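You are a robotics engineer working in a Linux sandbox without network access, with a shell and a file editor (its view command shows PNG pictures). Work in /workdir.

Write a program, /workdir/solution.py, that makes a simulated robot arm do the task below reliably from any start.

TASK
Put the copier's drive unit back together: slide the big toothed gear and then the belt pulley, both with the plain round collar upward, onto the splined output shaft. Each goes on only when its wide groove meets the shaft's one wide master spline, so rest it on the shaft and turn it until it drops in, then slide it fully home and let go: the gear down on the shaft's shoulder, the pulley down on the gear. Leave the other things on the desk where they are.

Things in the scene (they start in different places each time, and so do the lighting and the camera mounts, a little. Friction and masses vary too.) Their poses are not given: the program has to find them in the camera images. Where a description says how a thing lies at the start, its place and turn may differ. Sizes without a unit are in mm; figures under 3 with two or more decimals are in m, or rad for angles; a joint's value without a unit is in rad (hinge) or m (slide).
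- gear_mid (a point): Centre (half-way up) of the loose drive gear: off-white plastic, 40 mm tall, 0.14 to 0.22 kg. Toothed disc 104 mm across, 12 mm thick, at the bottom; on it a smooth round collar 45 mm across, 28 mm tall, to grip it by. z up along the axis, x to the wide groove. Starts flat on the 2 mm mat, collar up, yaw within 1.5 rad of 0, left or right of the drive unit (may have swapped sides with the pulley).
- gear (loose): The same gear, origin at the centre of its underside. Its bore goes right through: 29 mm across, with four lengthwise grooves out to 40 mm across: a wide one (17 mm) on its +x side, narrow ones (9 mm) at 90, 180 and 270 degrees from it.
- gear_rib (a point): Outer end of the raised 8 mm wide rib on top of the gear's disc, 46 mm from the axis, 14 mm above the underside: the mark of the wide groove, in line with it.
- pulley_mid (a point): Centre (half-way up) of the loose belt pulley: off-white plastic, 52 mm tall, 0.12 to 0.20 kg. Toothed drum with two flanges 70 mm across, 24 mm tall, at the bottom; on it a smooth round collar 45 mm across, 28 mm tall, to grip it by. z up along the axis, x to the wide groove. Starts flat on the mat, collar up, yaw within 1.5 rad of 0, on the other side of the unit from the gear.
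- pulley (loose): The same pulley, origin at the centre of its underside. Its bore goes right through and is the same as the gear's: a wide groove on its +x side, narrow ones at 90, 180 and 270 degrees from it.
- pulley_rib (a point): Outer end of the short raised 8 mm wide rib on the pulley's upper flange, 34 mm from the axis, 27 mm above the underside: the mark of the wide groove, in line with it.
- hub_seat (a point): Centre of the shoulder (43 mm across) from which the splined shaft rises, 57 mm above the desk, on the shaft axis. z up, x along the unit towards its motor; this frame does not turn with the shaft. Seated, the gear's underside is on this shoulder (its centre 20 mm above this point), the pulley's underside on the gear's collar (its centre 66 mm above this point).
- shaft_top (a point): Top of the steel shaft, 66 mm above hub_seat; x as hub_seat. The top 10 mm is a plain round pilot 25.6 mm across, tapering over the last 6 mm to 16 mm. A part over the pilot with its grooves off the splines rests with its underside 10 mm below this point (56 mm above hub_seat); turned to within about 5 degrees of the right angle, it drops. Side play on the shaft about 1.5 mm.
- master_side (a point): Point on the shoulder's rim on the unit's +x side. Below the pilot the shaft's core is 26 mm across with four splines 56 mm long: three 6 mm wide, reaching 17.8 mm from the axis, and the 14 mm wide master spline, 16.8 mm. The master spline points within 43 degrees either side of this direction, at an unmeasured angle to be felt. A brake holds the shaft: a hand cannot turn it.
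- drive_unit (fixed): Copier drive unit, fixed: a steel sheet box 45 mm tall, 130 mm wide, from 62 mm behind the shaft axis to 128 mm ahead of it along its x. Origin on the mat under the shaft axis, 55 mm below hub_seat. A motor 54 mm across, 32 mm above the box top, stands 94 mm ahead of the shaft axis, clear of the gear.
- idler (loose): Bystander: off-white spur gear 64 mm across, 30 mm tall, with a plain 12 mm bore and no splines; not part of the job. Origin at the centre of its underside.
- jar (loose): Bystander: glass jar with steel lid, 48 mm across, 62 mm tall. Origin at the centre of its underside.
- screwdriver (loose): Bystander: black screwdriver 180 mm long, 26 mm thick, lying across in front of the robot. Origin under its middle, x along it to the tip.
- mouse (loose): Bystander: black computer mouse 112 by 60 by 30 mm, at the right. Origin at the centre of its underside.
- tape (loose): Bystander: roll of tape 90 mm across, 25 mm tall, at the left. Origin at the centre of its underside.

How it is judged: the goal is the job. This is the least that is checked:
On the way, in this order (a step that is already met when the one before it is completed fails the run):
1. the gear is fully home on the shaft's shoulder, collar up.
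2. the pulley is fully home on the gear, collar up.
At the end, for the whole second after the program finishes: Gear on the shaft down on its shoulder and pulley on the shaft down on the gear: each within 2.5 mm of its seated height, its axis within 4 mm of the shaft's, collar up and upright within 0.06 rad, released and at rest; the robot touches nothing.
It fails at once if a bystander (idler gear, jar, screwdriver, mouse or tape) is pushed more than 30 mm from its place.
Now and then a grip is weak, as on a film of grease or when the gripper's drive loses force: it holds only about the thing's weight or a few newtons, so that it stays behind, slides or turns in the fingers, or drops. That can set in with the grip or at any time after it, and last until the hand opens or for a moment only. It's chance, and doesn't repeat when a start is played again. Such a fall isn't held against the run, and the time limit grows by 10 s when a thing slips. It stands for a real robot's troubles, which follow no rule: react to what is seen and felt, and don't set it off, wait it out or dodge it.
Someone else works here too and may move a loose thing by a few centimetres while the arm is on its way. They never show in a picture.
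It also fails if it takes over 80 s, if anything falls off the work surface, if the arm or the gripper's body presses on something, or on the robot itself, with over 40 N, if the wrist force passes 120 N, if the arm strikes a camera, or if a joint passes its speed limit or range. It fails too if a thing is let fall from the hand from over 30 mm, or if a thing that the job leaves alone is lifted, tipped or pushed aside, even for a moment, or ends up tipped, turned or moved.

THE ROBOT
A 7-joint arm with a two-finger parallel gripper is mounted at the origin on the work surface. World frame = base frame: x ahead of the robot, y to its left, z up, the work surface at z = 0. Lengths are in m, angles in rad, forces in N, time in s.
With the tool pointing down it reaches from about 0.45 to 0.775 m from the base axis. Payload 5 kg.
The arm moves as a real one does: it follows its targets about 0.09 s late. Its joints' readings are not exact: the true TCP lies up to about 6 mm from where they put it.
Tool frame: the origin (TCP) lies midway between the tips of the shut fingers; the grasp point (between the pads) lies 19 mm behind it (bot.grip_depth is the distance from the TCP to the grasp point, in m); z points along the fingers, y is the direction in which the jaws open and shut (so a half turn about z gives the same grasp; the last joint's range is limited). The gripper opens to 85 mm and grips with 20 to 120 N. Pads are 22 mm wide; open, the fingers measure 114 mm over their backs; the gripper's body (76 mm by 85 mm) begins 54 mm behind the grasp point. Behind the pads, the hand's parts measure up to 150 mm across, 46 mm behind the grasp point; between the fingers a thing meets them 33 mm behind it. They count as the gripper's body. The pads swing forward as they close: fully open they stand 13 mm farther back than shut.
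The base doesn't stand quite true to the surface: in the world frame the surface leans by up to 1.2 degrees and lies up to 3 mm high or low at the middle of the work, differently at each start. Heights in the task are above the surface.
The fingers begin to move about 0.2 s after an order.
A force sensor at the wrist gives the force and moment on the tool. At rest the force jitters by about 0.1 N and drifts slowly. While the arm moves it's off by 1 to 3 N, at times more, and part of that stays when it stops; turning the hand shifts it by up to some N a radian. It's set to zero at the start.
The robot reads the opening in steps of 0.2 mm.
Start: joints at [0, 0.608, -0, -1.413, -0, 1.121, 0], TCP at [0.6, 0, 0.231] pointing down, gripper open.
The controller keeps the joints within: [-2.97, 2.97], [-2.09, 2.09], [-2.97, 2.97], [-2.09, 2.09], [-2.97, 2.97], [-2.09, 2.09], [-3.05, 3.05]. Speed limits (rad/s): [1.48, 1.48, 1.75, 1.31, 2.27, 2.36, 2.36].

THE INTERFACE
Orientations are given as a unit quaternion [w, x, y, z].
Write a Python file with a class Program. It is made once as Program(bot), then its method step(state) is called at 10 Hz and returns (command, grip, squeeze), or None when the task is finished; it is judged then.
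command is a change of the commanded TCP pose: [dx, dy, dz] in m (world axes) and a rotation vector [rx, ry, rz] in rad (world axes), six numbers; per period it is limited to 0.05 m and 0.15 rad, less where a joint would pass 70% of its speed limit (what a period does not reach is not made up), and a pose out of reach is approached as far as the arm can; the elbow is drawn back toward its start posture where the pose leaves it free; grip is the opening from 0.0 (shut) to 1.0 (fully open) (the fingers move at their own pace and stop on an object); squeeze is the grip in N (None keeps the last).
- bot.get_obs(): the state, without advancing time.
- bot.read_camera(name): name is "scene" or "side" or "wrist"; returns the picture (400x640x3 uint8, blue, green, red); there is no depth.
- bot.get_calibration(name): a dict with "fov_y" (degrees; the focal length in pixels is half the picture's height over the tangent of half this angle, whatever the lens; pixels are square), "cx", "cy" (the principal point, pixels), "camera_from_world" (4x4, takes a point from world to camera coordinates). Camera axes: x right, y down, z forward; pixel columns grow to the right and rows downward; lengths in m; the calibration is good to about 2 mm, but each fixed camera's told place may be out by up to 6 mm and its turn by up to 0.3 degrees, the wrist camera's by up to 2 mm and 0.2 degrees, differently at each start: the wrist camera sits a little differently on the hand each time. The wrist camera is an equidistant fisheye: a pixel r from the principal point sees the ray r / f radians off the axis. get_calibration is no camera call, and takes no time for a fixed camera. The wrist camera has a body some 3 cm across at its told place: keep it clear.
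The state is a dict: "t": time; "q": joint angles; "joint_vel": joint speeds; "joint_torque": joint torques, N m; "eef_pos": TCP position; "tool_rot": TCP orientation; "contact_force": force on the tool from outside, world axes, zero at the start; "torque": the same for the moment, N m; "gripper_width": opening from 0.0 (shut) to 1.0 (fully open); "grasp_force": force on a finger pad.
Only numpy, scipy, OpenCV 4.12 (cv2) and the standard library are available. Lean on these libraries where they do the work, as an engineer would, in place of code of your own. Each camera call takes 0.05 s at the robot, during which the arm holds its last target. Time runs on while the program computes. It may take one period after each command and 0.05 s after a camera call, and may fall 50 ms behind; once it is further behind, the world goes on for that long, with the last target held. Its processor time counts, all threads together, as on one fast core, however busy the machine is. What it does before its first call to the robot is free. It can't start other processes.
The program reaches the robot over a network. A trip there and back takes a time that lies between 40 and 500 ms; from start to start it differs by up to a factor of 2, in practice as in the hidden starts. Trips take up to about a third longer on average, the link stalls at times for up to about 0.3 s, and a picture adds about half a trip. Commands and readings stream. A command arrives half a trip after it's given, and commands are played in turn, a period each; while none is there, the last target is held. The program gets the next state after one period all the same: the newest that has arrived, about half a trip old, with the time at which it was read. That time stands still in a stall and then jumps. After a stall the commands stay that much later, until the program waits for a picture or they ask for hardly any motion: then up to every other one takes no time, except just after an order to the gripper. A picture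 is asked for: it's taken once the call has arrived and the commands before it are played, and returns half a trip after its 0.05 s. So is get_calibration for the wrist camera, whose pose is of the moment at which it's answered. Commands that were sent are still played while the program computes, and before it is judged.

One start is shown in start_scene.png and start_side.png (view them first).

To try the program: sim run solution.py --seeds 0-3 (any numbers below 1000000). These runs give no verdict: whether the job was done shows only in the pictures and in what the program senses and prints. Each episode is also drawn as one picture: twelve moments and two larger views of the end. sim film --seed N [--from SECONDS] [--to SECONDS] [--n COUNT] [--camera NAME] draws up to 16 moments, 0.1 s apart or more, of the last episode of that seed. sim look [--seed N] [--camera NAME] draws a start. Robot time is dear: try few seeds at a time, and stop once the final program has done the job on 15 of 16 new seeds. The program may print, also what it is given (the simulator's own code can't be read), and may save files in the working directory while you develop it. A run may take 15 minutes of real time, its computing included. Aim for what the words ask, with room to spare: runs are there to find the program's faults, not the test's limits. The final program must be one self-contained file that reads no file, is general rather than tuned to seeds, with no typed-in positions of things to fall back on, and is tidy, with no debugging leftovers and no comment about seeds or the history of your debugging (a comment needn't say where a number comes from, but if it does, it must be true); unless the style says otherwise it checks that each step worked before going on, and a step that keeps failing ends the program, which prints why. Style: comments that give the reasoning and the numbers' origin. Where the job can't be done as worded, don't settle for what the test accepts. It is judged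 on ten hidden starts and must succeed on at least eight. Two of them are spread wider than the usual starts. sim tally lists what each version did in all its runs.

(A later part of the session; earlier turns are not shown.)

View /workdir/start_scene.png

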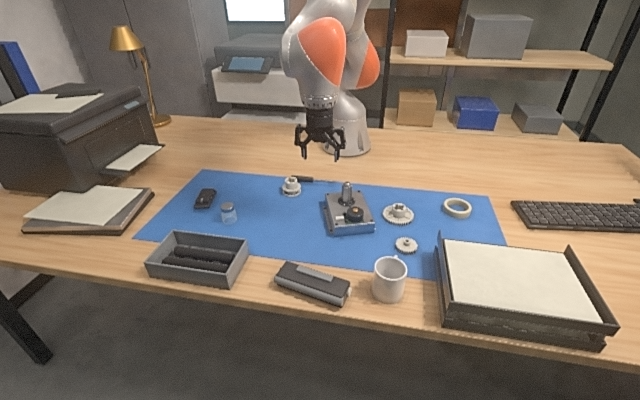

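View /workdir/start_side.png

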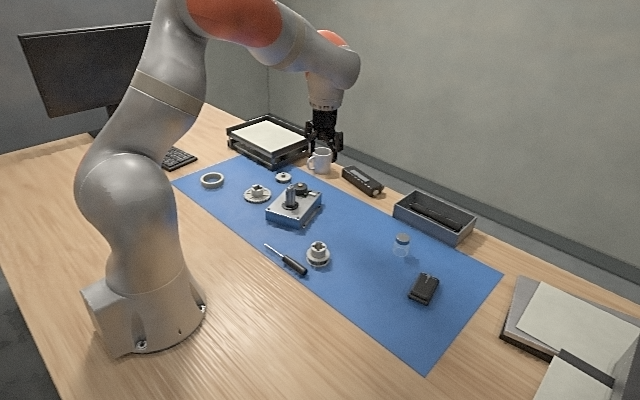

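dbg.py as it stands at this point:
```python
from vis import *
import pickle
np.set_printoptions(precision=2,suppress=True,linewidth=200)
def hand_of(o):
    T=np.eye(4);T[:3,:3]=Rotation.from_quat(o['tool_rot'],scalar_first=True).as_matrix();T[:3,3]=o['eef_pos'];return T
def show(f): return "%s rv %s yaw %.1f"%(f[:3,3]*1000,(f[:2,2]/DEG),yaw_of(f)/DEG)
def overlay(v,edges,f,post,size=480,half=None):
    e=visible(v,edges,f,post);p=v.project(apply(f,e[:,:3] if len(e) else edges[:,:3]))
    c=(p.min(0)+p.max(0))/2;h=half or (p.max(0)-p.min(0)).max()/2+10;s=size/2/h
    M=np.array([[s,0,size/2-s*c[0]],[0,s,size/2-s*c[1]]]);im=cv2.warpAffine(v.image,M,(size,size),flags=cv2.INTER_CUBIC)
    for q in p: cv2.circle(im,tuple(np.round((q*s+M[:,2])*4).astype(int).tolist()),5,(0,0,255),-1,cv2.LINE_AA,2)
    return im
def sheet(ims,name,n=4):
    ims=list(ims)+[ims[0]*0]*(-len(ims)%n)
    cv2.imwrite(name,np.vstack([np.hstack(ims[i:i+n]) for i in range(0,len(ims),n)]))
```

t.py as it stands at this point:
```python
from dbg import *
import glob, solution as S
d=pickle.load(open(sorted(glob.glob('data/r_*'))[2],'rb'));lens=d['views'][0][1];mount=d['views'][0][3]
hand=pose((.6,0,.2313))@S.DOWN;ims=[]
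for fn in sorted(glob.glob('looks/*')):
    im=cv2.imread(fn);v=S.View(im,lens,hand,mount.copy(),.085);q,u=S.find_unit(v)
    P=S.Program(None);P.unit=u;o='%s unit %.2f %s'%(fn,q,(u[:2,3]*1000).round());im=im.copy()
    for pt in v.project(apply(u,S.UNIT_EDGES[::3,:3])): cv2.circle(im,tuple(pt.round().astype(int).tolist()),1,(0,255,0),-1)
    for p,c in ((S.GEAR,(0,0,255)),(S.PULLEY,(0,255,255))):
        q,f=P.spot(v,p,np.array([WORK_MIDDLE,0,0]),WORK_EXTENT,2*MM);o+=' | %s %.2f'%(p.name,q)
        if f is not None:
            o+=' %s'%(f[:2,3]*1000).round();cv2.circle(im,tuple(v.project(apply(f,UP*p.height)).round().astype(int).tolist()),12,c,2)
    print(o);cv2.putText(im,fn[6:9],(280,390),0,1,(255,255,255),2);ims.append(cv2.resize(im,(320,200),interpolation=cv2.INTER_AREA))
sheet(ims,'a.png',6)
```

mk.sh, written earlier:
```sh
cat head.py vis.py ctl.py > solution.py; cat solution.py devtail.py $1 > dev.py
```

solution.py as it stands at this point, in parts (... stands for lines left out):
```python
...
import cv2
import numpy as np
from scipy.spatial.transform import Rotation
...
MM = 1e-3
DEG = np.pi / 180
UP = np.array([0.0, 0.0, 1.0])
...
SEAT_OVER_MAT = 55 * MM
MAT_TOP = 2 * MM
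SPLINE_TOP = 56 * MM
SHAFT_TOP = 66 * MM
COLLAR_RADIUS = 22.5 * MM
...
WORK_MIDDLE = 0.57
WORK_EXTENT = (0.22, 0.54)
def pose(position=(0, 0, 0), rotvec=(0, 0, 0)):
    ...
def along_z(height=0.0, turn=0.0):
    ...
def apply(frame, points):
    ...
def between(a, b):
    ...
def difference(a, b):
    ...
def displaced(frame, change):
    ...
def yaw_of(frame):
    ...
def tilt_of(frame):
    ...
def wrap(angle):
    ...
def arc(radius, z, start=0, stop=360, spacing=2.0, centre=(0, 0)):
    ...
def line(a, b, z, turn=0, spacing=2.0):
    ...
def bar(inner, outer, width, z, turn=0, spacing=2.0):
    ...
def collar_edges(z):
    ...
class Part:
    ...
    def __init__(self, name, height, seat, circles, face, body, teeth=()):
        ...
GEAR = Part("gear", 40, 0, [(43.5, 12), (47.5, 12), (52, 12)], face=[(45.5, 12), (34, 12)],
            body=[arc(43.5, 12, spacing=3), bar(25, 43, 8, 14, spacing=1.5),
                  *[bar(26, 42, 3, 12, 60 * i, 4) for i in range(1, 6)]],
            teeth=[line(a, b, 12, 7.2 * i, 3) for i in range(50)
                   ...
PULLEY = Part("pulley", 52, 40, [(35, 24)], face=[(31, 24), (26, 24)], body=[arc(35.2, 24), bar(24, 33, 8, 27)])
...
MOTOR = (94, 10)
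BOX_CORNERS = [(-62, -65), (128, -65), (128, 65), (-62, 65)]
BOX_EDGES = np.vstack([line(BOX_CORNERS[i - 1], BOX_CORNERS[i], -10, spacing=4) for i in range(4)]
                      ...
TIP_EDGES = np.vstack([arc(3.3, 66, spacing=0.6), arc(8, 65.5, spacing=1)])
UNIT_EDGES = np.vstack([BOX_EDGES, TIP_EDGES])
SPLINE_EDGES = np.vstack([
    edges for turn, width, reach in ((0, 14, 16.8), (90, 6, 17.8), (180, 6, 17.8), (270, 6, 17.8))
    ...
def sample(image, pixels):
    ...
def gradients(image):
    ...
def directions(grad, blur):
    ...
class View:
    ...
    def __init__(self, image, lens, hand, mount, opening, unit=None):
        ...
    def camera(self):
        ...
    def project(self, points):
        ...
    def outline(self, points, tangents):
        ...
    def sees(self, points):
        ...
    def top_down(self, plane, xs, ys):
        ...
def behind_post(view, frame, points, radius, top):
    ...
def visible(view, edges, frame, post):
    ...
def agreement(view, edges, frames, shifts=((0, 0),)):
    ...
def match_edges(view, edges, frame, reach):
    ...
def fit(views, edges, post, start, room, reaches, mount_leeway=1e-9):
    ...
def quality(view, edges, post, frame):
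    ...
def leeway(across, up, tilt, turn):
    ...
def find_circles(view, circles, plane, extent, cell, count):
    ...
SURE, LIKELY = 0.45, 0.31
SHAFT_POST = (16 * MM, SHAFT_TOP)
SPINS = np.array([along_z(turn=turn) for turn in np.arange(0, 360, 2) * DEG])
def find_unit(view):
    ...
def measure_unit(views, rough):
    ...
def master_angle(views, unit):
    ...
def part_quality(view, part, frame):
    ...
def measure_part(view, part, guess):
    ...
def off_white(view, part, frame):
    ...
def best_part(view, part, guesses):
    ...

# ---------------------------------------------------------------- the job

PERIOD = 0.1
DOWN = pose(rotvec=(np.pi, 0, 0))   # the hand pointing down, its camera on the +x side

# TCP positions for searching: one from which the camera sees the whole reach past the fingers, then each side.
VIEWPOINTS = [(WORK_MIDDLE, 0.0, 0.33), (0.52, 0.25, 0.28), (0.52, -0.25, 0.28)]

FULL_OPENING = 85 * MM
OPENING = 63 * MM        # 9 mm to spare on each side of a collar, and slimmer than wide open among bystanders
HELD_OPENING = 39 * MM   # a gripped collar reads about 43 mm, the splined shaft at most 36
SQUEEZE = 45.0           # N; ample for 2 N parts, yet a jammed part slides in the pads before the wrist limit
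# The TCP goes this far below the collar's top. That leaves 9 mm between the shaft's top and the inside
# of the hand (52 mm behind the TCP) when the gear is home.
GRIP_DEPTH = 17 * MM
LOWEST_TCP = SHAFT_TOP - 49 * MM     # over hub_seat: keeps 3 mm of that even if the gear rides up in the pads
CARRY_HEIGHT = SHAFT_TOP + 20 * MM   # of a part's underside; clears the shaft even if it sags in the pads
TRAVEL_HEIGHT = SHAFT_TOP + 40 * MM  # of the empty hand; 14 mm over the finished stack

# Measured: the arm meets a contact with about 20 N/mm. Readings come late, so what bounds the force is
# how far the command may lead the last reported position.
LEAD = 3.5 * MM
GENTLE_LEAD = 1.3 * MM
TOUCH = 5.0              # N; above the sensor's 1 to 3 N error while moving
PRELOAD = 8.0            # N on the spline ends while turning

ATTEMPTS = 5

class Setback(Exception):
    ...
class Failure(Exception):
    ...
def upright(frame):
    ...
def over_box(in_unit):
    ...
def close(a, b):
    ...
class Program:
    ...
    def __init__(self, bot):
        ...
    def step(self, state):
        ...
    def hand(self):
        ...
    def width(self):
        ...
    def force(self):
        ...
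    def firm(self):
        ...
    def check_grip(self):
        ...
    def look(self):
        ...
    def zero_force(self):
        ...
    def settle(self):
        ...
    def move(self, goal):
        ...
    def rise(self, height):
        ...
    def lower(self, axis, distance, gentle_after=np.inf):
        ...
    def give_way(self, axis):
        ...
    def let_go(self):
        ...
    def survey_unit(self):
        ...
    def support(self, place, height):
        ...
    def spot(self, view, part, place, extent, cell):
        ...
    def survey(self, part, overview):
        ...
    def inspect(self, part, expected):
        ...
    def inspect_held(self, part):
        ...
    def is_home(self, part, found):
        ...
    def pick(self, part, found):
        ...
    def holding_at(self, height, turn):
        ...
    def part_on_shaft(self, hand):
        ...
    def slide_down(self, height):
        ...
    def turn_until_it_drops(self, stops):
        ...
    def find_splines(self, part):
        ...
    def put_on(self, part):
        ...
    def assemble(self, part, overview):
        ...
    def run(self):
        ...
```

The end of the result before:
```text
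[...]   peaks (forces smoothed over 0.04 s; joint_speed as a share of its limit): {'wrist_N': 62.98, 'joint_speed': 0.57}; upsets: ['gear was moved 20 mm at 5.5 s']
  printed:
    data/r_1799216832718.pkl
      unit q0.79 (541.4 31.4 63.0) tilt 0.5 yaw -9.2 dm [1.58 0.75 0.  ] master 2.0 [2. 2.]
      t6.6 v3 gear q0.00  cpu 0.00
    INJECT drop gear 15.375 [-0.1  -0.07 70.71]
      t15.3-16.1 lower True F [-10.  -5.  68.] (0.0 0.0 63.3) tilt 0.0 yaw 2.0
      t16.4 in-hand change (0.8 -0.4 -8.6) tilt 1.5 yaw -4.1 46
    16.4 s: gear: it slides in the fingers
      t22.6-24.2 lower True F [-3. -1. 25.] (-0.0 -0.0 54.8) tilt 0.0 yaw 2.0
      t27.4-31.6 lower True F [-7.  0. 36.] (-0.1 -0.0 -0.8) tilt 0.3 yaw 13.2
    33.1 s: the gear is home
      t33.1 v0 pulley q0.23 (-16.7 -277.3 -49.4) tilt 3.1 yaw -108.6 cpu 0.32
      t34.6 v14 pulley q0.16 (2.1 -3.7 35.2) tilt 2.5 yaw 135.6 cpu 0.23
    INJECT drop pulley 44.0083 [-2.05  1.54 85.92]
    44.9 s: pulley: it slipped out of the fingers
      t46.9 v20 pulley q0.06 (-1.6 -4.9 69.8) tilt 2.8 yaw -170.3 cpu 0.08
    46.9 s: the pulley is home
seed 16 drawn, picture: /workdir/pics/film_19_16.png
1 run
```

```bash
cd /workdir; cat > t.py <<'E'
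from dbg import *
import solution as S
d=pickle.load(open('data/r_1799216832718.pkl','rb'));P=S.Program(None);P.unit=u=d['unit']
for i,n,(q,f) in d['fits']:
    if n=='pulley' and f is not None: print(i,round(q,2),show(f))
true=[f for i,n,(q,f) in d['fits'] if n=='pulley' and q>.5][1]
ims=[]
for i in (0,14):
    v=S.View(*d['views'][i][:6])
    for k,g in enumerate(S.find_circles(v,S.PULLEY.circles,P.support(np.array([WORK_MIDDLE,0,0]),-.055),WORK_EXTENT,2*MM,40)):
        if np.linalg.norm(g[:2,3]-true[:2,3])<.03: print(i,k,show(g),S.off_white(v,S.PULLEY,g),S.measure_part(v,S.PULLEY,g)[0])
    print('true',S.off_white(v,S.PULLEY,true),S.measure_part(v,S.PULLEY,true)[0])
    ims+=[v.image,np.pad(overlay(v,S.PULLEY.edges[::2],true,S.PULLEY.post,400),((0,0),(0,240),(0,0)))]
sheet(ims,'a.png',2)
E
python3 t.py
```

View /workdir/a.png

```text
0 0.23 [ 480.32 -240.07   16.22] rv [ 2.7  -1.25] yaw -117.9
14 0.16 [542.95  27.75  98.32] rv [-1.06  2.62] yaw 126.3
15 0.67 [418.08 167.52   5.59] rv [0.21 0.38] yaw 27.4
16 0.79 [419.56 167.72   5.43] rv [0.23 0.54] yaw 27.6
17 0.75 [419.97 168.19   6.71] rv [0.61 0.31] yaw 27.1
18 0.65 [420.07 167.95  18.84] rv [0.87 0.93] yaw 27.3
19 0.63 [541.28  32.5  149.16] rv [ 0.95 -0.23] yaw 3.9
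20 0.06 [539.19  27.37 132.84] rv [2.27 2.29] yaw -179.6
20 0.61 [540.41  31.39 102.91] rv [0.81 0.4 ] yaw 11.2
0 7 [420.02 170.07   7.2 ] rv [0.17 0.5 ] yaw -0.0 True 0.0
true False 0.0
14 7 [422.02 170.07   7.19] rv [0.17 0.5 ] yaw -0.0 True 0.0
14 13 [446.02 154.07   7.26] rv [0.17 0.5 ] yaw -0.0 False 0.03184261
true False 0.0
```

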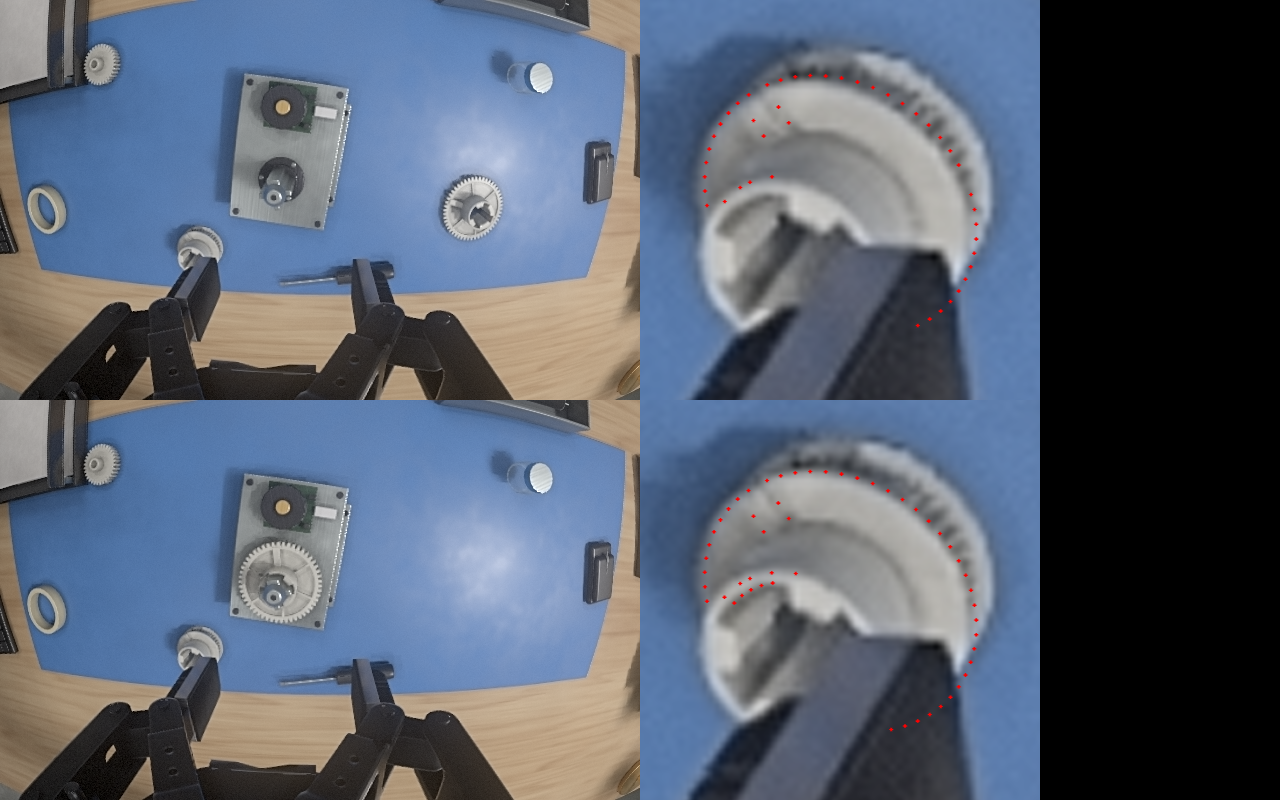

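```bash
cd /workdir; sed -i 's/VIEWPOINTS = \[(WORK_MIDDLE, 0.0, 0.33)/VIEWPOINTS = [(0.535, 0.0, 0.33)/; s/^LEAD = 3.5 \* MM/LEAD = 3 * MM/; s/meets a contact with about 20 N\/mm/meets a contact with 20 to 30 N\/mm/' ctl.py; sh mk.sh; python3 -m pyflakes solution.py 2>&1 | head; awk 'length>120' solution.py; cat solution.py | sed -n '1,400p'
```

```bash
cd /workdir; sed -n '400,900p' solution.py
```

```text
"""Put the copier's gear, and then its pulley, onto the splined output shaft.

Everything is measured with the wrist camera, by fitting 3D edge models to its pictures. The shaft and
the part in the hand are thus seen by the same camera from nearly the same place, and the errors of the
joint readings (6 mm) and the lean of the desk drop out of the fit between them (1.5 mm of play).

1. From high up, find the unit and the two parts.
2. From two hand yaws, measure the shaft, the camera mount's error and the likely master spline angle.
3. For each part: look, grip the collar, check the grip, carry it over the shaft, measure it in the hand,
   and feel it down. If it rests on the spline ends, turn it until it drops. Let go only when it is down,
   and see that it is home. After a slip, look for it and start again.

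A part that has fallen over or leans on something is not set upright: the program stops and says so.
"""
import cv2
import numpy as np
from scipy.spatial.transform import Rotation

cv2.setNumThreads(1)  # processor time is charged for all threads together

MM = 1e-3
DEG = np.pi / 180
UP = np.array([0.0, 0.0, 1.0])

# Heights from the task. The unit's frame is taken at hub_seat.
SEAT_OVER_MAT = 55 * MM
MAT_TOP = 2 * MM
SPLINE_TOP = 56 * MM
SHAFT_TOP = 66 * MM
COLLAR_RADIUS = 22.5 * MM

# The area searched: what the arm can reach in front of it, with a margin.
WORK_MIDDLE = 0.57
WORK_EXTENT = (0.22, 0.54)


# ---------------------------------------------------------------- poses (4x4 matrices)

def pose(position=(0, 0, 0), rotvec=(0, 0, 0)):
    result = np.eye(4)
    result[:3, :3] = Rotation.from_rotvec(rotvec).as_matrix()
    result[:3, 3] = position
    return result


def along_z(height=0.0, turn=0.0):
    """A slide along, and a turn about, a frame's own z axis."""
    return pose((0, 0, height), (0, 0, turn))


def apply(frame, points):
    return points @ frame[:3, :3].T + frame[:3, 3]


def between(a, b):
    """Pose b as seen from pose a."""
    return np.linalg.inv(a) @ b


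def difference(a, b):
    """Shift and rotation vector, in world axes, that take pose a to pose b."""
    turn = Rotation.from_matrix(b[:3, :3] @ a[:3, :3].T).as_rotvec()
    return np.r_[b[:3, 3] - a[:3, 3], turn]


def displaced(frame, change):
    """The inverse of difference()."""
    result = pose(frame[:3, 3] + change[:3], change[3:])
    result[:3, :3] = result[:3, :3] @ frame[:3, :3]
    return result


def yaw_of(frame):
    return np.arctan2(frame[1, 0], frame[0, 0])


def tilt_of(frame):
    return np.arccos(np.clip(frame[2, 2], -1, 1))


def wrap(angle):
    return (angle + np.pi) % (2 * np.pi) - np.pi


# ---------------------------------------------------------------- edge models
# A model is an array of rows (point, tangent), in m. The builders take mm and degrees.

def arc(radius, z, start=0, stop=360, spacing=2.0, centre=(0, 0)):
    count = max(2, round(radius * (stop - start) * DEG / spacing))
    a = (start + (np.arange(count) + 0.5) / count * (stop - start)) * DEG
    points = np.c_[centre[0] + radius * np.cos(a), centre[1] + radius * np.sin(a), z + 0 * a]
    return np.c_[points * MM, -np.sin(a), np.cos(a), 0 * a]


def line(a, b, z, turn=0, spacing=2.0):
    a, b = np.r_[a, z], np.r_[b, z]
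    length = np.linalg.norm(b - a)
    count = max(1, round(length / spacing))
    points = a + np.outer((np.arange(count) + 0.5) / count, b - a)
    spin = along_z(turn=turn * DEG)
    return np.c_[apply(spin, points * MM), np.tile(apply(spin, (b - a) / length), (count, 1))]


def bar(inner, outer, width, z, turn=0, spacing=2.0):
    """The two long edges of a radial bar."""
    return np.vstack([line((inner, y), (outer, y), z, turn, spacing) for y in (-width / 2, width / 2)])


def collar_edges(z):
    """The collar's top face. Pictures show the grooves as sectors, their width taken at the bore."""
    halves = [np.arcsin(width / 29) / DEG for width in (17, 9, 9, 9)]
    edges = [arc(22.5, z, spacing=3)]
    for i, half in enumerate(halves):
        edges += [arc(20, z, 90 * i - half + 3, 90 * i + half - 3, 1.5),
                  arc(14.5, z, 90 * i + half + 3, 90 * i + 87 - halves[(i + 1) % 4], 1.5)]
        edges += [line((15, 0), (19.5, 0), z, 90 * i + side * half, 0.8) for side in (-1, 1)]
    return np.vstack(edges)


class Part:
    """One of the two parts; its frame is at the centre of its underside, x to the wide groove."""

    def __init__(self, name, height, seat, circles, face, body, teeth=()):
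        self.name = name
        self.height = height * MM
        self.seat = seat * MM          # height of its underside over hub_seat when home
        self.circles = circles + [(radius, height) for radius in (22.5, 20, 14.5)]  # (radius, z), mm
        self.post = (COLLAR_RADIUS + MM, self.height)  # the collar, as a thing that hides edges
        self.collar = collar_edges(height)
        self.face = np.vstack([arc(*circle, spacing=5) for circle in face])  # points on off-white plastic
        self.body = np.vstack(body)
        self.plain = np.vstack([self.collar, self.body])  # no teeth: a rough fit would lock on the wrong one
        self.edges = np.vstack([self.plain, *teeth])


# Sizes are the task's, or measured in close-up pictures: the gear's 50 teeth, its rim's inner edge and its
# 3 mm spokes. The pulley's bright flange shows 0.2 mm over size, which would put its height off by 1 mm.
GEAR = Part("gear", 40, 0, [(43.5, 12), (47.5, 12), (52, 12)], face=[(45.5, 12), (34, 12)],
            body=[arc(43.5, 12, spacing=3), bar(25, 43, 8, 14, spacing=1.5),
                  *[bar(26, 42, 3, 12, 60 * i, 4) for i in range(1, 6)]],
            teeth=[line(a, b, 12, 7.2 * i, 3) for i in range(50)
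                   for a, b in (((48.3, -2), (51.5, -1)), ((52, -1), (52, 1)), ((51.5, 1), (48.3, 2)))])
PULLEY = Part("pulley", 52, 40, [(35, 24)], face=[(31, 24), (26, 24)], body=[arc(35.2, 24), bar(24, 33, 8, 27)])

# Likewise; measured are the bearing flange, the motor's top and sideways offset, and the shaft's centre hole.
MOTOR = (94, 10)
BOX_CORNERS = [(-62, -65), (128, -65), (128, 65), (-62, 65)]
BOX_EDGES = np.vstack([line(BOX_CORNERS[i - 1], BOX_CORNERS[i], -10, spacing=4) for i in range(4)]
                      + [arc(30, -6.5, spacing=4), arc(27, 18.5, spacing=4, centre=MOTOR)])
TIP_EDGES = np.vstack([arc(3.3, 66, spacing=0.6), arc(8, 65.5, spacing=1)])
UNIT_EDGES = np.vstack([BOX_EDGES, TIP_EDGES])
SPLINE_EDGES = np.vstack([
    edges for turn, width, reach in ((0, 14, 16.8), (90, 6, 17.8), (180, 6, 17.8), (270, 6, 17.8))
    for edges in (bar(13.3 if turn else 12, reach, width, 56, turn, 0.7),
                  line((reach, -width / 2), (reach, width / 2), 56, turn, 1.0))])


# ---------------------------------------------------------------- pictures

def sample(image, pixels):
    """Bilinear look-up at an (n, m, 2) array of pixel positions; zero outside the picture."""
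    return cv2.remap(image, pixels.astype(np.float32), None, cv2.INTER_LINEAR)


def gradients(image):
    """x and y gradients of brightness and of blueness, which sets things off from the mat."""
    blue, green, red = cv2.split(cv2.GaussianBlur(image.astype(np.float32), (0, 0), 0.7))
    channels = ((blue + green + red) / 3, 0.6 * (blue - red))
    return cv2.merge([cv2.Sobel(c, cv2.CV_32F, dx, 1 - dx, scale=1 / 8) for c in channels for dx in (1, 0)])


def directions(grad, blur):
    """Edge direction as (cos 2a, sin 2a), fading to zero where the contrast is near the noise.

    Strong and faint edges then count alike, whatever the lighting, and clutter averages to zero."""
    gx, gy = grad[..., 0::2], grad[..., 1::2]
    xx, yy, xy = (p[..., 0] + p[..., 1] for p in (gx * gx, gy * gy, gx * gy))
    strength = xx + yy + 4.0 ** 2
    return cv2.GaussianBlur(cv2.merge([(xx - yy) / strength, 2 * xy / strength]), (0, 0), blur)


class View:
    """A wrist picture together with where it was taken from."""

    def __init__(self, image, lens, hand, mount, opening, unit=None):
        self.image, self.hand, self.mount, self.opening = image, hand, mount, opening
        self.unit = unit   # once known: its shaft hides part of whatever sits on it
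        self.focal = image.shape[0] / 2 / np.tan(lens["fov_y"] * DEG / 2)
        self.centre = np.array([lens["cx"], lens["cy"]])
        self.grad = gradients(image)
        self.directions = directions(self.grad, 0.7)

    @property
    def camera(self):
        return self.hand @ self.mount

    def project(self, points):
        """Equidistant fisheye projection of world points."""
        camera = self.camera
        p = (points - camera[:3, 3]) @ camera[:3, :3]
        off_axis = np.hypot(p[..., 0], p[..., 1]) + 1e-12
        return self.centre + p[..., :2] * (self.focal * np.arctan2(off_axis, p[..., 2]) / off_axis)[..., None]

    def outline(self, points, tangents):
        """Pixels of edge points, and the edges' unit normals in the picture."""
        pixels = self.project(points)
        step = self.project(points + 0.1 * MM * tangents) - pixels
        return pixels, step[..., ::-1] * (1, -1) / np.linalg.norm(step, axis=-1, keepdims=True)

    def sees(self, points):
        """Which points are inside the picture and not behind the gripper."""
        pixels = self.project(points)
        seen = np.all((pixels > 3) & (pixels < np.array(self.image.shape[1::-1]) - 4), axis=-1)
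        eye = self.mount[:3, 3]
        rays = apply(np.linalg.inv(self.hand), points) - eye
        # Follow each ray to the fingers' front, middle and back (22 mm wide pads, tips 13 mm back when open).
        tips = -13 * MM * (self.opening / (85 * MM)) ** 2
        for x in (13 * MM, 0.0, -13 * MM):
            share = (x - eye[0]) / np.minimum(rays[..., 0], -1e-9)
            y, z = np.abs(eye[1] + share * rays[..., 1]), eye[2] + share * rays[..., 2]
            beside = (y > self.opening / 2 - MM) & (y < self.opening / 2 + 15 * MM + (tips - z) / 2)
            seen &= ~((share < 1) & (z < tips + 2 * MM) & beside)
        return seen

    def top_down(self, plane, xs, ys):
        """The picture redrawn on the xy plane of a frame, rows along x and columns along y."""
        x, y = np.meshgrid(xs, ys, indexing="ij")
        pixels = self.project(apply(plane, np.dstack([x, y, 0 * x]))).astype(np.float32)
        return cv2.remap(self.image, pixels, None, cv2.INTER_LINEAR, borderMode=cv2.BORDER_REPLICATE)


def behind_post(view, frame, points, radius, top):
    """Which world points are hidden by an upright post on a frame's z axis."""
    inverse = np.linalg.inv(frame)
    eye, points = apply(inverse, view.camera[:3, 3]), apply(inverse, points)
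    # Does the stretch of the sight line that runs below the post's top come within its radius?
    run = (eye - points)[:, :2] * ((top - points[:, 2]) / (eye[2] - points[:, 2]))[:, None]
    share = np.clip(-np.sum(points[:, :2] * run, 1) / (np.sum(run * run, 1) + 1e-12), 0, 1)
    return (np.linalg.norm(points[:, :2] + share[:, None] * run, axis=1) < radius) & (points[:, 2] < top - MM)


def visible(view, edges, frame, post):
    """The edges that the camera sees; post = (radius, top) is the model's own collar or shaft."""
    points = apply(frame, edges[:, :3])
    hidden = behind_post(view, frame, points, *post)
    if view.unit is not None:
        hidden |= behind_post(view, view.unit, points, 13.5 * MM, SHAFT_TOP)
    return edges[view.sees(points) & ~hidden]


def agreement(view, edges, frames, shifts=((0, 0),)):
    """How well the picture's edges run along the model's, for each candidate pose (rows) and each
    extra shift in pixels (columns): 0 by chance, about 0.8 for a perfect match."""
    frames = np.asarray(frames)
    turned = frames[:, :3, :3].transpose(0, 2, 1)
    pixels, normals = view.outline(edges[:, :3] @ turned + frames[:, None, :3, 3], edges[:, 3:] @ turned)
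    nx, ny = normals[..., 0], normals[..., 1]
    wanted = np.dstack([nx * nx - ny * ny, 2 * nx * ny]).astype(np.float32) / len(edges)
    return np.stack([np.einsum("ijk,ijk->i", sample(view.directions, pixels + shift), wanted)
                     for shift in shifts], axis=1)


def match_edges(view, edges, frame, reach):
    """Look up to `reach` pixels across each model edge for the picture's edge.

    Returns the offsets in pixels, their weights, and their derivatives by the edge points' positions."""
    points = apply(frame, edges[:, :3])
    pixels, normals = view.outline(points, edges[:, 3:] @ frame[:3, :3].T)
    steps = np.arange(-reach - 0.5, reach + 0.6, 0.5)
    grad = sample(view.grad, pixels[:, None] + steps[:, None] * normals[:, None])
    nx, ny = normals[:, 0, None, None], normals[:, 1, None, None]
    across = np.linalg.norm(grad[..., 0::2] * nx + grad[..., 1::2] * ny, axis=2)
    square = across[:, 1:-1] ** 2 / (np.sum(grad[:, 1:-1] ** 2, axis=2) + 4.0 ** 2)
    before, here, after = across[:, :-2], across[:, 1:-1], across[:, 2:]
    merit = np.sqrt(here) * square * ((here >= before) & (here > after)) * np.exp(-(steps[1:-1] / reach) ** 2)
    best = np.arange(len(edges)), merit.argmax(1)
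    # A parabola through the peak gives its place to a fraction of a pixel.
    fraction = (before - after)[best] / np.minimum(2 * (before - 2 * here + after)[best], -1e-6)
    offsets = steps[1:-1][best[1]] + 0.5 * np.clip(fraction, -0.5, 0.5)
    slopes = np.stack([np.sum((view.project(points + 1e-5 * axis) - pixels) * normals, 1) / 1e-5
                       for axis in np.eye(3)], axis=1)
    return offsets, square[best] ** 2 * (merit[best] > 0), slopes


def fit(views, edges, post, start, room, reaches, mount_leeway=1e-9):
    """Robust Gauss-Newton fit of a model's pose to the edges in some views.

    `room` is the pose's leeway from `start`; `reaches` is each round's search distance in pixels. With a
    `mount_leeway` the camera's place on the hand is fitted too, across the hand's axis, and updated in place."""
    frame, mount_shift = start, np.zeros(2)
    prior = 1 / np.r_[room, mount_leeway, mount_leeway]
    for reach in reaches:
        rows, errors = [np.diag(prior)], [-prior * np.r_[difference(start, frame), mount_shift]]
        for view in views:
            shown = visible(view, edges, frame, post)
            if len(shown) == 0:
                continue
            offsets, weights, slopes = match_edges(view, shown, frame, reach)
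            weights = np.sqrt(weights / (1 + (offsets / (0.35 * reach)) ** 2))
            arms = shown[:, :3] @ frame[:3, :3].T
            rows.append(weights[:, None] * np.c_[slopes, np.cross(arms, slopes), -slopes @ view.hand[:3, :2]])
            errors.append(weights * offsets)
        change = np.linalg.lstsq(np.vstack(rows), np.concatenate(errors), rcond=None)[0]
        frame = displaced(frame, change[:6])
        mount_shift += change[6:]
        views[0].mount[:2, 3] += change[6:]  # all views share one mount
    return frame


def quality(view, edges, post, frame):
    """The agreement of one pose; 0 if too little of the model shows to tell."""
    shown = visible(view, edges, frame, post)
    return agreement(view, shown, [frame])[0, 0] if len(shown) > 0.3 * len(edges) else 0.0


def leeway(across, up, tilt, turn):
    """How far a fit may plausibly move from its start, in mm and degrees."""
    return np.array([across * MM, across * MM, up * MM, tilt * DEG, tilt * DEG, turn * DEG])


# ---------------------------------------------------------------- finding and measuring things

def find_circles(view, circles, plane, extent, cell, count):
    """The `count` poses on a plane, within +-extent (x, y) of its origin, that best show these coaxial circles."""
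    border = round(max(radius for radius, _ in circles) * MM / cell) + 3
    xs, ys = (cell * np.arange(-round(e / cell) - border, round(e / cell) + border + 1) for e in extent)
    row, column = np.mgrid[-border:border + 1, -border:border + 1]
    angle = 2 * np.arctan2(row, column)
    votes = 0.0
    for z in {z for _, z in circles}:
        found = directions(gradients(view.top_down(plane @ along_z(z * MM), xs, ys)), 0.7)
        rings = [np.exp(-(np.hypot(row, column) - radius * MM / cell) ** 2) for radius, h in circles if h == z]
        ring = sum(r / r.sum() for r in rings)
        for channel, wave in enumerate((np.cos(angle), np.sin(angle))):
            votes = votes + cv2.filter2D(found[..., channel], -1, (ring * wave).astype(np.float32))
    votes = votes[border:-border, border:-border]
    size = 2 * round(8 * MM / cell) + 1
    i, j = np.nonzero(votes == cv2.dilate(votes, np.ones((size, size), np.uint8)))
    best = np.argsort(-votes[i, j])[:count]
    return [plane @ pose((xs[i[k] + border], ys[j[k] + border], 0)) for k in best]


# Measured edge agreement: mostly 0.5 to 0.8 for a true match, down to 0.32 from afar; under 0.3 for a false one.
SURE, LIKELY = 0.45, 0.31

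SHAFT_POST = (16 * MM, SHAFT_TOP)
SPINS = np.array([along_z(turn=turn) for turn in np.arange(0, 360, 2) * DEG])


def find_unit(view):
    """The unit's (quality, pose) from afar: try the box at every yaw round each likely flange or motor top."""
    plane = pose((WORK_MIDDLE, 0, MAT_TOP + SEAT_OVER_MAT))
    guesses = []
    for circles, offset in (([(30, -6.5), (8, 66)], (0, 0)), ([(27, 18.5), (8, 22)], MOTOR)):
        for place in find_circles(view, circles, plane, WORK_EXTENT, 2 * MM, 2):
            frames = place @ SPINS @ pose(-MM * np.r_[offset, 0])
            guesses.append(frames[agreement(view, BOX_EDGES[::2], frames).argmax()])
    fits = [fit([view], BOX_EDGES, SHAFT_POST, g, leeway(10, 4, 1, 5), (6, 4, 3, 2, 2)) for g in guesses]
    return max(((quality(view, BOX_EDGES, SHAFT_POST, f), f) for f in fits), key=lambda r: r[0])


def measure_unit(views, rough):
    """The unit's (quality, pose) from close-ups at different hand yaws, which also show the camera mount's error."""
    frame = fit(views, BOX_EDGES, SHAFT_POST, rough, leeway(10, 5, 1, 5), (10, 6, 4, 3, 2), 2 * MM)
    frame = fit(views, UNIT_EDGES, SHAFT_POST, frame, leeway(3, 3, 1, 2), (3, 3, 2, 2, 1.5, 1.5), 2 * MM)
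    return np.mean([quality(view, TIP_EDGES, SHAFT_POST, frame) for view in views]), frame


def master_angle(views, unit):
    """The master spline's likeliest angle from the unit's x axis (within 43 degrees, says the task)."""
    turns = np.arange(-46, 46.1, 0.5) * DEG
    frames = [unit @ along_z(turn=turn) for turn in turns]
    scores = sum(agreement(view, SPLINE_EDGES, frames)[:, 0] for view in views) / len(views)
    return turns[scores.argmax()]


def part_quality(view, part, frame):
    """Collar and body must both match: the two parts' collars are alike."""
    return min(quality(view, edges, part.post, frame) for edges in (part.collar, part.body))


def measure_part(view, part, guess):
    """Fit a part whose axis is known to within a few mm and whose yaw is not; returns (quality, pose)."""
    room = leeway(5, 5, 2.5, 5)
    top = apply(guess, part.height * UP)
    stride = max(1.0, 0.8 * MM * view.focal / np.linalg.norm(top - view.camera[:3, 3]))  # pixels
    shifts = stride * (np.indices((9, 9)).reshape(2, -1).T - 4)
    # Try the grooves at every yaw, over a grid of +-3 mm.
    frames = guess @ SPINS
    scores = agreement(view, part.collar, frames, shifts)
    per_pixel = np.linalg.inv((view.project(top + MM * np.eye(3)[:2]) - view.project(top)).T) * MM
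    fits = []
    # The grooves nearly repeat every quarter turn, so the whole model decides among the four.
    for quarter in range(4):
        turns = (scores.max(1).argmax() + quarter * len(SPINS) // 4 + np.arange(-2, 3)) % len(SPINS)
        turn, shift = np.unravel_index(scores[turns].argmax(), (len(turns), len(shifts)))
        start = pose(np.r_[per_pixel @ shifts[shift], 0]) @ frames[turns[turn]]
        frame = fit([view], part.plain, part.post, start, room, (4, 3, 2))
        fits.append((quality(view, part.plain, part.post, frame), frame))
    frame = fit([view], part.edges, part.post, max(fits, key=lambda r: r[0])[1], room, (2, 1.5, 1.5))
```

```text
    frame = fit([view], part.edges, part.post, max(fits, key=lambda r: r[0])[1], room, (2, 1.5, 1.5))
    return part_quality(view, part, frame), frame


def off_white(view, part, frame):
    """Whether the part's face would lie on pixels that aren't blue: a quick test that weeds out guesses."""
    face = visible(view, part.face, frame, part.post)
    if len(face) < 0.3 * len(part.face):
        return False
    blue, _, red = sample(view.image, view.project(apply(frame, face[:, :3]))[None])[0].T.astype(float)
    # The mat is clearly blue even in glare; plastic in shade is still brighter than the fingers.
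    return np.mean((blue - red < 0.07 * (blue + red)) & (red > 50)) > 0.85


def best_part(view, part, guesses):
    """The best (quality, pose) from fitting the guesses in turn, until one is good enough."""
    best = (0.0, None)
    for guess in guesses:
        if off_white(view, part, guess):
            best = max(best, measure_part(view, part, guess), key=lambda r: r[0])
            if best[0] > SURE:
                break
    return best


# ---------------------------------------------------------------- the job

PERIOD = 0.1
DOWN = pose(rotvec=(np.pi, 0, 0))   # the hand pointing down, its camera on the +x side

# TCP positions for searching: one from which the camera sees the whole reach past the fingers, then each side.
VIEWPOINTS = [(0.535, 0.0, 0.33), (0.52, 0.25, 0.28), (0.52, -0.25, 0.28)]

FULL_OPENING = 85 * MM
OPENING = 63 * MM        # 9 mm to spare on each side of a collar, and slimmer than wide open among bystanders
HELD_OPENING = 39 * MM   # a gripped collar reads about 43 mm, the splined shaft at most 36
SQUEEZE = 45.0           # N; ample for 2 N parts, yet a jammed part slides in the pads before the wrist limit
# The TCP goes this far below the collar's top. That leaves 9 mm between the shaft's top and the inside
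# of the hand (52 mm behind the TCP) when the gear is home.
GRIP_DEPTH = 17 * MM
LOWEST_TCP = SHAFT_TOP - 49 * MM     # over hub_seat: keeps 3 mm of that even if the gear rides up in the pads
CARRY_HEIGHT = SHAFT_TOP + 20 * MM   # of a part's underside; clears the shaft even if it sags in the pads
TRAVEL_HEIGHT = SHAFT_TOP + 40 * MM  # of the empty hand; 14 mm over the finished stack

# Measured: the arm meets a contact with 20 to 30 N/mm. Readings come late, so what bounds the force is
# how far the command may lead the last reported position.
LEAD = 3 * MM
GENTLE_LEAD = 1.3 * MM
TOUCH = 5.0              # N; above the sensor's 1 to 3 N error while moving
PRELOAD = 8.0            # N on the spline ends while turning

ATTEMPTS = 5


class Setback(Exception):
    """A step didn't work, but the part can be looked for and taken again."""


class Failure(Exception):
    """The job can't go on."""


def upright(frame):
    """The frame with the same origin and z axis whose x axis points ahead."""
    return frame @ along_z(turn=-yaw_of(frame))


def over_box(in_unit):
    return bool(np.all((in_unit[:2, 3] / MM > BOX_CORNERS[0]) & (in_unit[:2, 3] / MM < BOX_CORNERS[2])))


def close(a, b):
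    miss = difference(a, b)
    return np.linalg.norm(miss[:3]) < 0.4 * MM and np.linalg.norm(miss[3:]) < 0.2 * DEG


class Program:
    """The job is a generator: each `yield` gives the hand's commanded pose for one period."""

    def __init__(self, bot):
        self.bot = bot
        self.state = None
        self.target = None        # the commanded hand pose
        self.opening = OPENING
        self.lens = self.mount = None
        self.unit = None          # pose of hub_seat
        self.master = 0.0         # angle of the master spline in the unit's frame
        self.held = None          # pose of the gripped part in the hand
        self.bias = np.zeros(3)   # the force reading with nothing touched
        self.job = self.run()

    def step(self, state):
        self.state = state
        if self.target is None:
            self.target = self.hand
        try:
            goal = next(self.job)
        except StopIteration:
            return None
        except Failure as why:
            print(f"Stopped at {self.state['t']:.1f} s: {why}")
            return None
        command, self.target = difference(self.target, goal), goal
        return command, self.opening / FULL_OPENING, SQUEEZE

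    # ------------------------------------------------------------ senses

    @property
    def hand(self):
        turn = Rotation.from_quat(self.state["tool_rot"], scalar_first=True)
        return pose(self.state["eef_pos"], turn.as_rotvec())

    @property
    def width(self):
        return self.state["gripper_width"] * FULL_OPENING

    @property
    def force(self):
        return self.state["contact_force"] - self.bias

    @property
    def firm(self):
        return self.state["grasp_force"] > 0.7 * SQUEEZE

    def check_grip(self):
        if self.held is not None and self.width < HELD_OPENING:
            raise Setback("it slipped out of the fingers")

    def look(self):
        """A wrist picture with the arm at rest."""
        yield from self.settle()
        image = self.bot.read_camera("wrist")
        if self.lens is None:
            self.lens = self.bot.get_calibration("wrist")
            self.state = self.bot.get_obs()
            self.mount = np.linalg.inv(self.lens["camera_from_world"] @ self.hand)
        self.state = self.bot.get_obs()
        return View(image, self.lens, self.hand, self.mount, self.width, self.unit)

    def zero_force(self):
        """The sensor's offset shifts with every move and turn, so it is taken just before each touch."""
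        self.bias = self.state["contact_force"]

    # ------------------------------------------------------------ motion

    def settle(self):
        """Wait until the readings show the hand at its target, or at rest for a second short of it."""
        rest, since = self.hand, self.state["t"]
        while True:
            yield self.target
            if close(self.hand, self.target):
                return
            if not close(self.hand, rest):
                rest, since = self.hand, self.state["t"]
            elif self.state["t"] > since + 1.0:
                self.target = self.hand   # the controller dropped some of the motion, or is out of reach
                return

    def move(self, goal):
        """A smooth straight move, slow enough for the controller to drop none of it."""
        start = self.target
        # The yaw is not wrapped: the short way round could lead through the last joint's stop.
        spin = yaw_of(goal) - yaw_of(start)
        change = difference(displaced(start, np.r_[0, 0, 0, 0, 0, spin]), goal)
        length = np.linalg.norm(change[:3])
        outward = abs(np.hypot(*goal[:2, 3]) - np.hypot(*start[:2, 3]))   # this works the slow elbow
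        # The last joint also makes up for the base's swing.
        swing = np.arctan2(goal[1, 3], goal[0, 3]) - np.arctan2(start[1, 3], start[0, 3])
        # Mean speeds; the peak is 1.5 times as much, which keeps the joints under 70% of their limits.
        seconds = max(length / 0.25, outward / 0.12, abs(spin - swing), abs(spin) / 0.95,
                      np.linalg.norm(change[3:]) / 0.6, 2.0 * length ** 0.5)
        steps = max(1, int(np.ceil(seconds / PERIOD)))
        for share in np.arange(1, steps + 1) / steps:
            self.check_grip()
            share = share ** 2 * (3 - 2 * share)
            yield displaced(displaced(start, np.r_[0, 0, 0, 0, 0, spin * share]), change * share)

    def rise(self, height):
        """Straight up until the TCP is at least this high over hub_seat."""
        short = height - between(self.unit, self.target)[2, 3]
        if short > MM:
            yield from self.move(pose(short * self.unit[:3, 2]) @ self.target)

    def lower(self, axis, distance, gentle_after=np.inf):
        """Feel the way along an axis, giving way to side forces. Returns whether something was met.

        Beyond `gentle_after` a touch is expected, and the command leads the readings by less."""
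        start = self.target[:3, 3]
        sent = 0.0
        last_headway = self.state["t"]
        while True:
            self.check_grip()
            reached = (self.hand[:3, 3] - start) @ axis
            push = -self.force @ axis
            if push > TOUCH:
                # Go back to about where the touch began.
                yield pose((reached - sent - (push - TOUCH) / 60 * MM) * axis) @ self.target
                return True
            if reached > distance - 0.3 * MM or self.state["t"] > last_headway + 1.5:
                return False
            limit = min(distance, reached + LEAD, max(gentle_after, reached + GENTLE_LEAD))
            advance = max(limit - sent, 0.0)
            if advance > 0.05 * MM:
                last_headway = self.state["t"]
            sent += advance
            yield pose(advance * axis + self.give_way(axis)) @ self.target

    def give_way(self, axis):
        """A small step with the side force, so that the shaft centres the part (stiffness about 10 N/mm)."""
        side = self.force - (self.force @ axis) * axis
        size = np.linalg.norm(side)
        return side / max(size, 1e-9) * np.clip((size - 2.5) * 0.025 * MM, 0, 0.3 * MM)

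    def let_go(self):
        self.held = None
        self.opening = OPENING
        since = self.state["t"]
        while self.width < OPENING - 3 * MM:
            if self.state["t"] > since + 3:
                raise Failure("the fingers don't open")
            yield self.target

    # ------------------------------------------------------------ finding things

    def survey_unit(self):
        """Find the unit from high up, then measure the shaft from close by. Returns the view from high up."""
        for viewpoint in VIEWPOINTS:
            yield from self.move(pose(viewpoint) @ DOWN)
            overview = yield from self.look()
            score, rough = find_unit(overview)
            if score < LIKELY:
                continue
            views = []
            for turn in (0.7, -0.7):   # the mount's error turns with the hand; the shaft doesn't
                above = pose(apply(rough, (SHAFT_TOP + 28 * MM) * UP), (0, 0, turn))
                yield from self.move(above @ DOWN)
                views.append((yield from self.look()))
            score, self.unit = measure_unit(views, rough)
            if score > LIKELY:
                self.master = master_angle(views, self.unit)
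                return overview
        raise Failure("the drive unit's shaft can't be found")

    def support(self, place, height):
        """The frame parallel to the desk, which leans as the unit does, under a place and `height` over hub_seat."""
        level = upright(self.unit)
        x, y, _ = apply(np.linalg.inv(level), place)
        return level @ pose((x, y, height))

    def spot(self, view, part, place, extent, cell):
        """Search a view for a part on the mat within +-extent of a place, or on the shaft."""
        on_mat = find_circles(view, part.circles, self.support(place, -SEAT_OVER_MAT), extent, cell, 12)
        on_mat = [guess for guess in on_mat if not over_box(between(self.unit, guess))]
        on_shaft = [self.unit @ along_z(height) for height in (part.seat, SPLINE_TOP)]
        return best_part(view, part, on_mat + on_shaft)

    def survey(self, part, overview):
        """Where a part roughly is: from the overview if it shows there, else from new pictures."""
        middle = np.array([WORK_MIDDLE, 0, 0])
        best = self.spot(overview, part, middle, WORK_EXTENT, 2 * MM) if overview else (0.0, None)
        if best[0] > LIKELY:
            return best[1]
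        for viewpoint in VIEWPOINTS:
            yield from self.rise(TRAVEL_HEIGHT)
            yield from self.move(pose(viewpoint) @ DOWN)
            view = yield from self.look()
            best = max(best, self.spot(view, part, middle, WORK_EXTENT, 2 * MM), key=lambda r: r[0])
            if best[0] > SURE:
                break
        if best[0] < LIKELY:
            raise Failure(f"the {part.name} isn't to be seen standing collar up; it may have fallen over")
        return best[1]

    def inspect(self, part, expected):
        """Take a close-up of a loose part, which someone may have moved by some centimetres."""
        view = yield from self.look()
        score, found = best_part(view, part, [expected])
        if score < SURE:
            score, found = self.spot(view, part, expected[:3, 3], (0.09, 0.09), 1.25 * MM)
        if score < LIKELY:
            raise Setback("it isn't where it was expected")
        return found

    def inspect_held(self, part):
        """Measure how the part sits in the hand. Returns how far it has slid along the fingers."""
        view = yield from self.look()
        self.check_grip()
        guesses = [view.hand @ self.held @ along_z(slid * MM) for slid in (0, -4, -8, -12, 4, 8)]
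        score, found = best_part(view, part, guesses)
        if score < LIKELY:
            return 0.0   # the fingers still feel it, so keep the last measurement and rely on touch
        before, self.held = self.held, between(view.hand, found)
        return abs(self.held[2, 3] - before[2, 3])

    def is_home(self, part, found):
        """The task's limits, but looser downwards: nothing sinks below its seat, and the gear reads 1.5 mm low."""
        on_shaft = between(self.unit, found)
        return (np.hypot(*on_shaft[:2, 3]) < 4 * MM and -4 * MM < on_shaft[2, 3] - part.seat < 2.5 * MM
                and tilt_of(on_shaft) < 0.06)

    # ------------------------------------------------------------ handling

    def pick(self, part, found):
        """Grip a part that has just been seen from above, and lift it a little."""
        for _ in range(4):
            # Most of the turn to the master spline is made up for beforehand, so that the hand
            # ends near yaw 0 with room to search both ways.
            turn = wrap(yaw_of(self.unit) + self.master - yaw_of(found))
            on_collar = along_z(part.height - GRIP_DEPTH, -0.6 * turn) @ DOWN
            # Look again with the open fingertips 10 mm over the collar, in case it has been moved.
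            yield from self.move(upright(found) @ on_collar @ along_z(-GRIP_DEPTH - 3 * MM))
            found = yield from self.inspect(part, found)
            grip = upright(found) @ on_collar
            if np.linalg.norm(between(self.target, grip)[:2, 3]) < 4 * MM:
                break
            yield from self.move(self.target @ along_z(-20 * MM))
        else:
            raise Setback("it keeps moving")
        self.zero_force()
        yield from self.move(grip @ along_z(-GRIP_DEPTH + 3 * MM))   # fingertips still 4 mm clear
        if (yield from self.lower(grip[:3, 2], GRIP_DEPTH - 3 * MM)):
            raise Setback("the fingers landed on something")

        self.opening = 0.0
        since = self.state["t"]
        while not self.firm and self.state["t"] < since + 1.2:
            yield self.target
        if not self.firm or not HELD_OPENING < self.width < 50 * MM:
            raise Setback("the fingers have no firm hold")
        self.held = between(self.hand, found)
        self.held[1, 3] = 0.0   # the jaws centre it

        # A short lift first: a part that doesn't come along properly can be put back without a fall.
        yield from self.move(grip @ along_z(-12 * MM))
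        slid = yield from self.inspect_held(part)
        if slid > 3 * MM or not self.firm:
            self.zero_force()
            yield from self.lower(grip[:3, 2], 12 * MM - slid, gentle_after=0.0)
            raise Setback("the grip is weak")

    def holding_at(self, height, turn):
        """The hand pose that puts the held part on the shaft's axis at this height and angle."""
        return self.unit @ along_z(height, turn) @ np.linalg.inv(self.held)

    def part_on_shaft(self, hand):
        return between(self.unit, hand @ self.held)

    def slide_down(self, height):
        """Lower the held part towards a height where it may land, and 3 mm on. Returns whether it landed."""
        gap = self.part_on_shaft(self.target)[2, 3] - height
        room = between(self.unit, self.target)[2, 3] - LOWEST_TCP
        return (yield from self.lower(-self.unit[:3, 2], min(gap + 3 * MM, room), gentle_after=gap - MM))

    def turn_until_it_drops(self, stops):
        """Keep the part pressed on the spline ends and turn it through `stops` until the pressure goes."""
        axis = self.unit[:3, 2]
        idle_torque = self.state["torque"] @ axis
        while stops:
            self.check_grip()
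            push = self.force @ axis
            if push < 2.0:
                return
            twist = self.state["torque"] @ axis - idle_torque
            if abs(twist) > 0.3:   # N m, ten times the sliding friction: it is in, against a spline's flank
                back = along_z(turn=np.sign(twist) * 6 * DEG)
                yield from self.move(self.unit @ back @ between(self.unit, self.target))
                yield from self.settle()
                return
            left = stops[0] - yaw_of(self.part_on_shaft(self.target))
            if abs(left) < 0.1 * DEG:
                stops.pop(0)
            # 1.2 degrees a period: what is turned before a reading arrives stays inside the 10 degree window.
            spin = along_z(np.clip((push - PRELOAD) * 0.008, -0.1, 0.5) * MM, np.clip(left, -1.2 * DEG, 1.2 * DEG))
            yield pose(self.give_way(axis)) @ self.unit @ spin @ between(self.unit, self.target)
        raise Setback("it doesn't drop in at any angle")

    def find_splines(self, part):
        """Lower the part over the pilot; if it rests on the spline ends, turn it until it drops in."""
        rest = SPLINE_TOP - MM   # in trials the touch came 1 to 1.5 mm below the nominal height
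        if (yield from self.slide_down(rest)):
            # It may have turned or ridden up in the pads, and would then not follow the hand.
            if (yield from self.inspect_held(part)) > 3 * MM:
                raise Setback("it slides in the fingers")
            # The pictures only suggest the angle: try round it first, then the task's whole range.
            way = 1 if self.master > 0 else -1
            stops = [self.master - way * 8 * DEG, way * 48 * DEG, -way * 48 * DEG]
            yield from self.turn_until_it_drops(stops)
            while (yield from self.slide_down(rest)):
                yield from self.turn_until_it_drops(stops)

    def put_on(self, part):
        """Carry the held part to the shaft and slide it on, until it is safe to let go."""
        for _ in range(3):
            yield from self.rise(CARRY_HEIGHT + self.held[2, 3])
            yield from self.move(self.holding_at(CARRY_HEIGHT, self.master))
            yield from self.inspect_held(part)
            self.zero_force()
            yield from self.move(self.holding_at(SHAFT_TOP + 3 * MM, self.master))
            yield from self.find_splines(part)
            yield from self.slide_down(part.seat)
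            if self.part_on_shaft(self.target)[2, 3] < part.seat + 2.5 * MM:
                return
            # Stopped short: see whether the part has slid in the pads, and where it really is.
            slid = yield from self.inspect_held(part)
            height = self.part_on_shaft(self.target)[2, 3]
            if height < part.seat + 2.5 * MM:
                return
            if slid > 3 * MM and height > SPLINE_TOP - 3 * MM:
                raise Setback("it rode up in the fingers and rests on the spline ends")
            # Let go here, it could fall down the shaft. Draw it off along the axis and start over.
            print(f"{self.state['t']:.1f} s: {part.name}: it catches on the shaft")
            yield from self.move(pose((SPLINE_TOP - height) * self.unit[:3, 2]) @ self.target)
        raise Failure(f"the {part.name} keeps catching on the shaft")

    def assemble(self, part, overview):
        """Put one part on and see that it is home; after a setback, look for it and start again."""
        expected = None
        for _ in range(ATTEMPTS):
            try:
                if expected is None:
                    expected = yield from self.survey(part, overview)
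                    overview = None
                yield from self.rise(TRAVEL_HEIGHT)
                yield from self.move(self.support(expected[:3, 3], TRAVEL_HEIGHT) @ DOWN)
                place, expected = expected, None
                expected = yield from self.inspect(part, place)
                if not self.is_home(part, expected):
                    yield from self.pick(part, expected)
                    yield from self.put_on(part)
                    expected = self.target @ self.held
                    yield from self.let_go()
                    yield from self.rise(TRAVEL_HEIGHT)
                    expected = yield from self.inspect(part, expected)
                if self.is_home(part, expected):
                    # The seated part shows where the master spline is, to within its play.
                    seen = yaw_of(between(self.unit, expected))
                    if abs(seen - self.master) > 5 * DEG:
                        self.master = seen
                    print(f"{self.state['t']:.1f} s: the {part.name} is home")
                    return
                raise Setback("it isn't fully home")
            except Setback as why:
                print(f"{self.state['t']:.1f} s: {part.name}: {why}")
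                if self.held is not None:
                    expected = self.hand @ self.held
                yield from self.let_go()
        raise Failure(f"the {part.name} is still not on after {ATTEMPTS} attempts")

    def run(self):
        overview = yield from self.survey_unit()
        for part in (GEAR, PULLEY):
            yield from self.assemble(part, overview)
```

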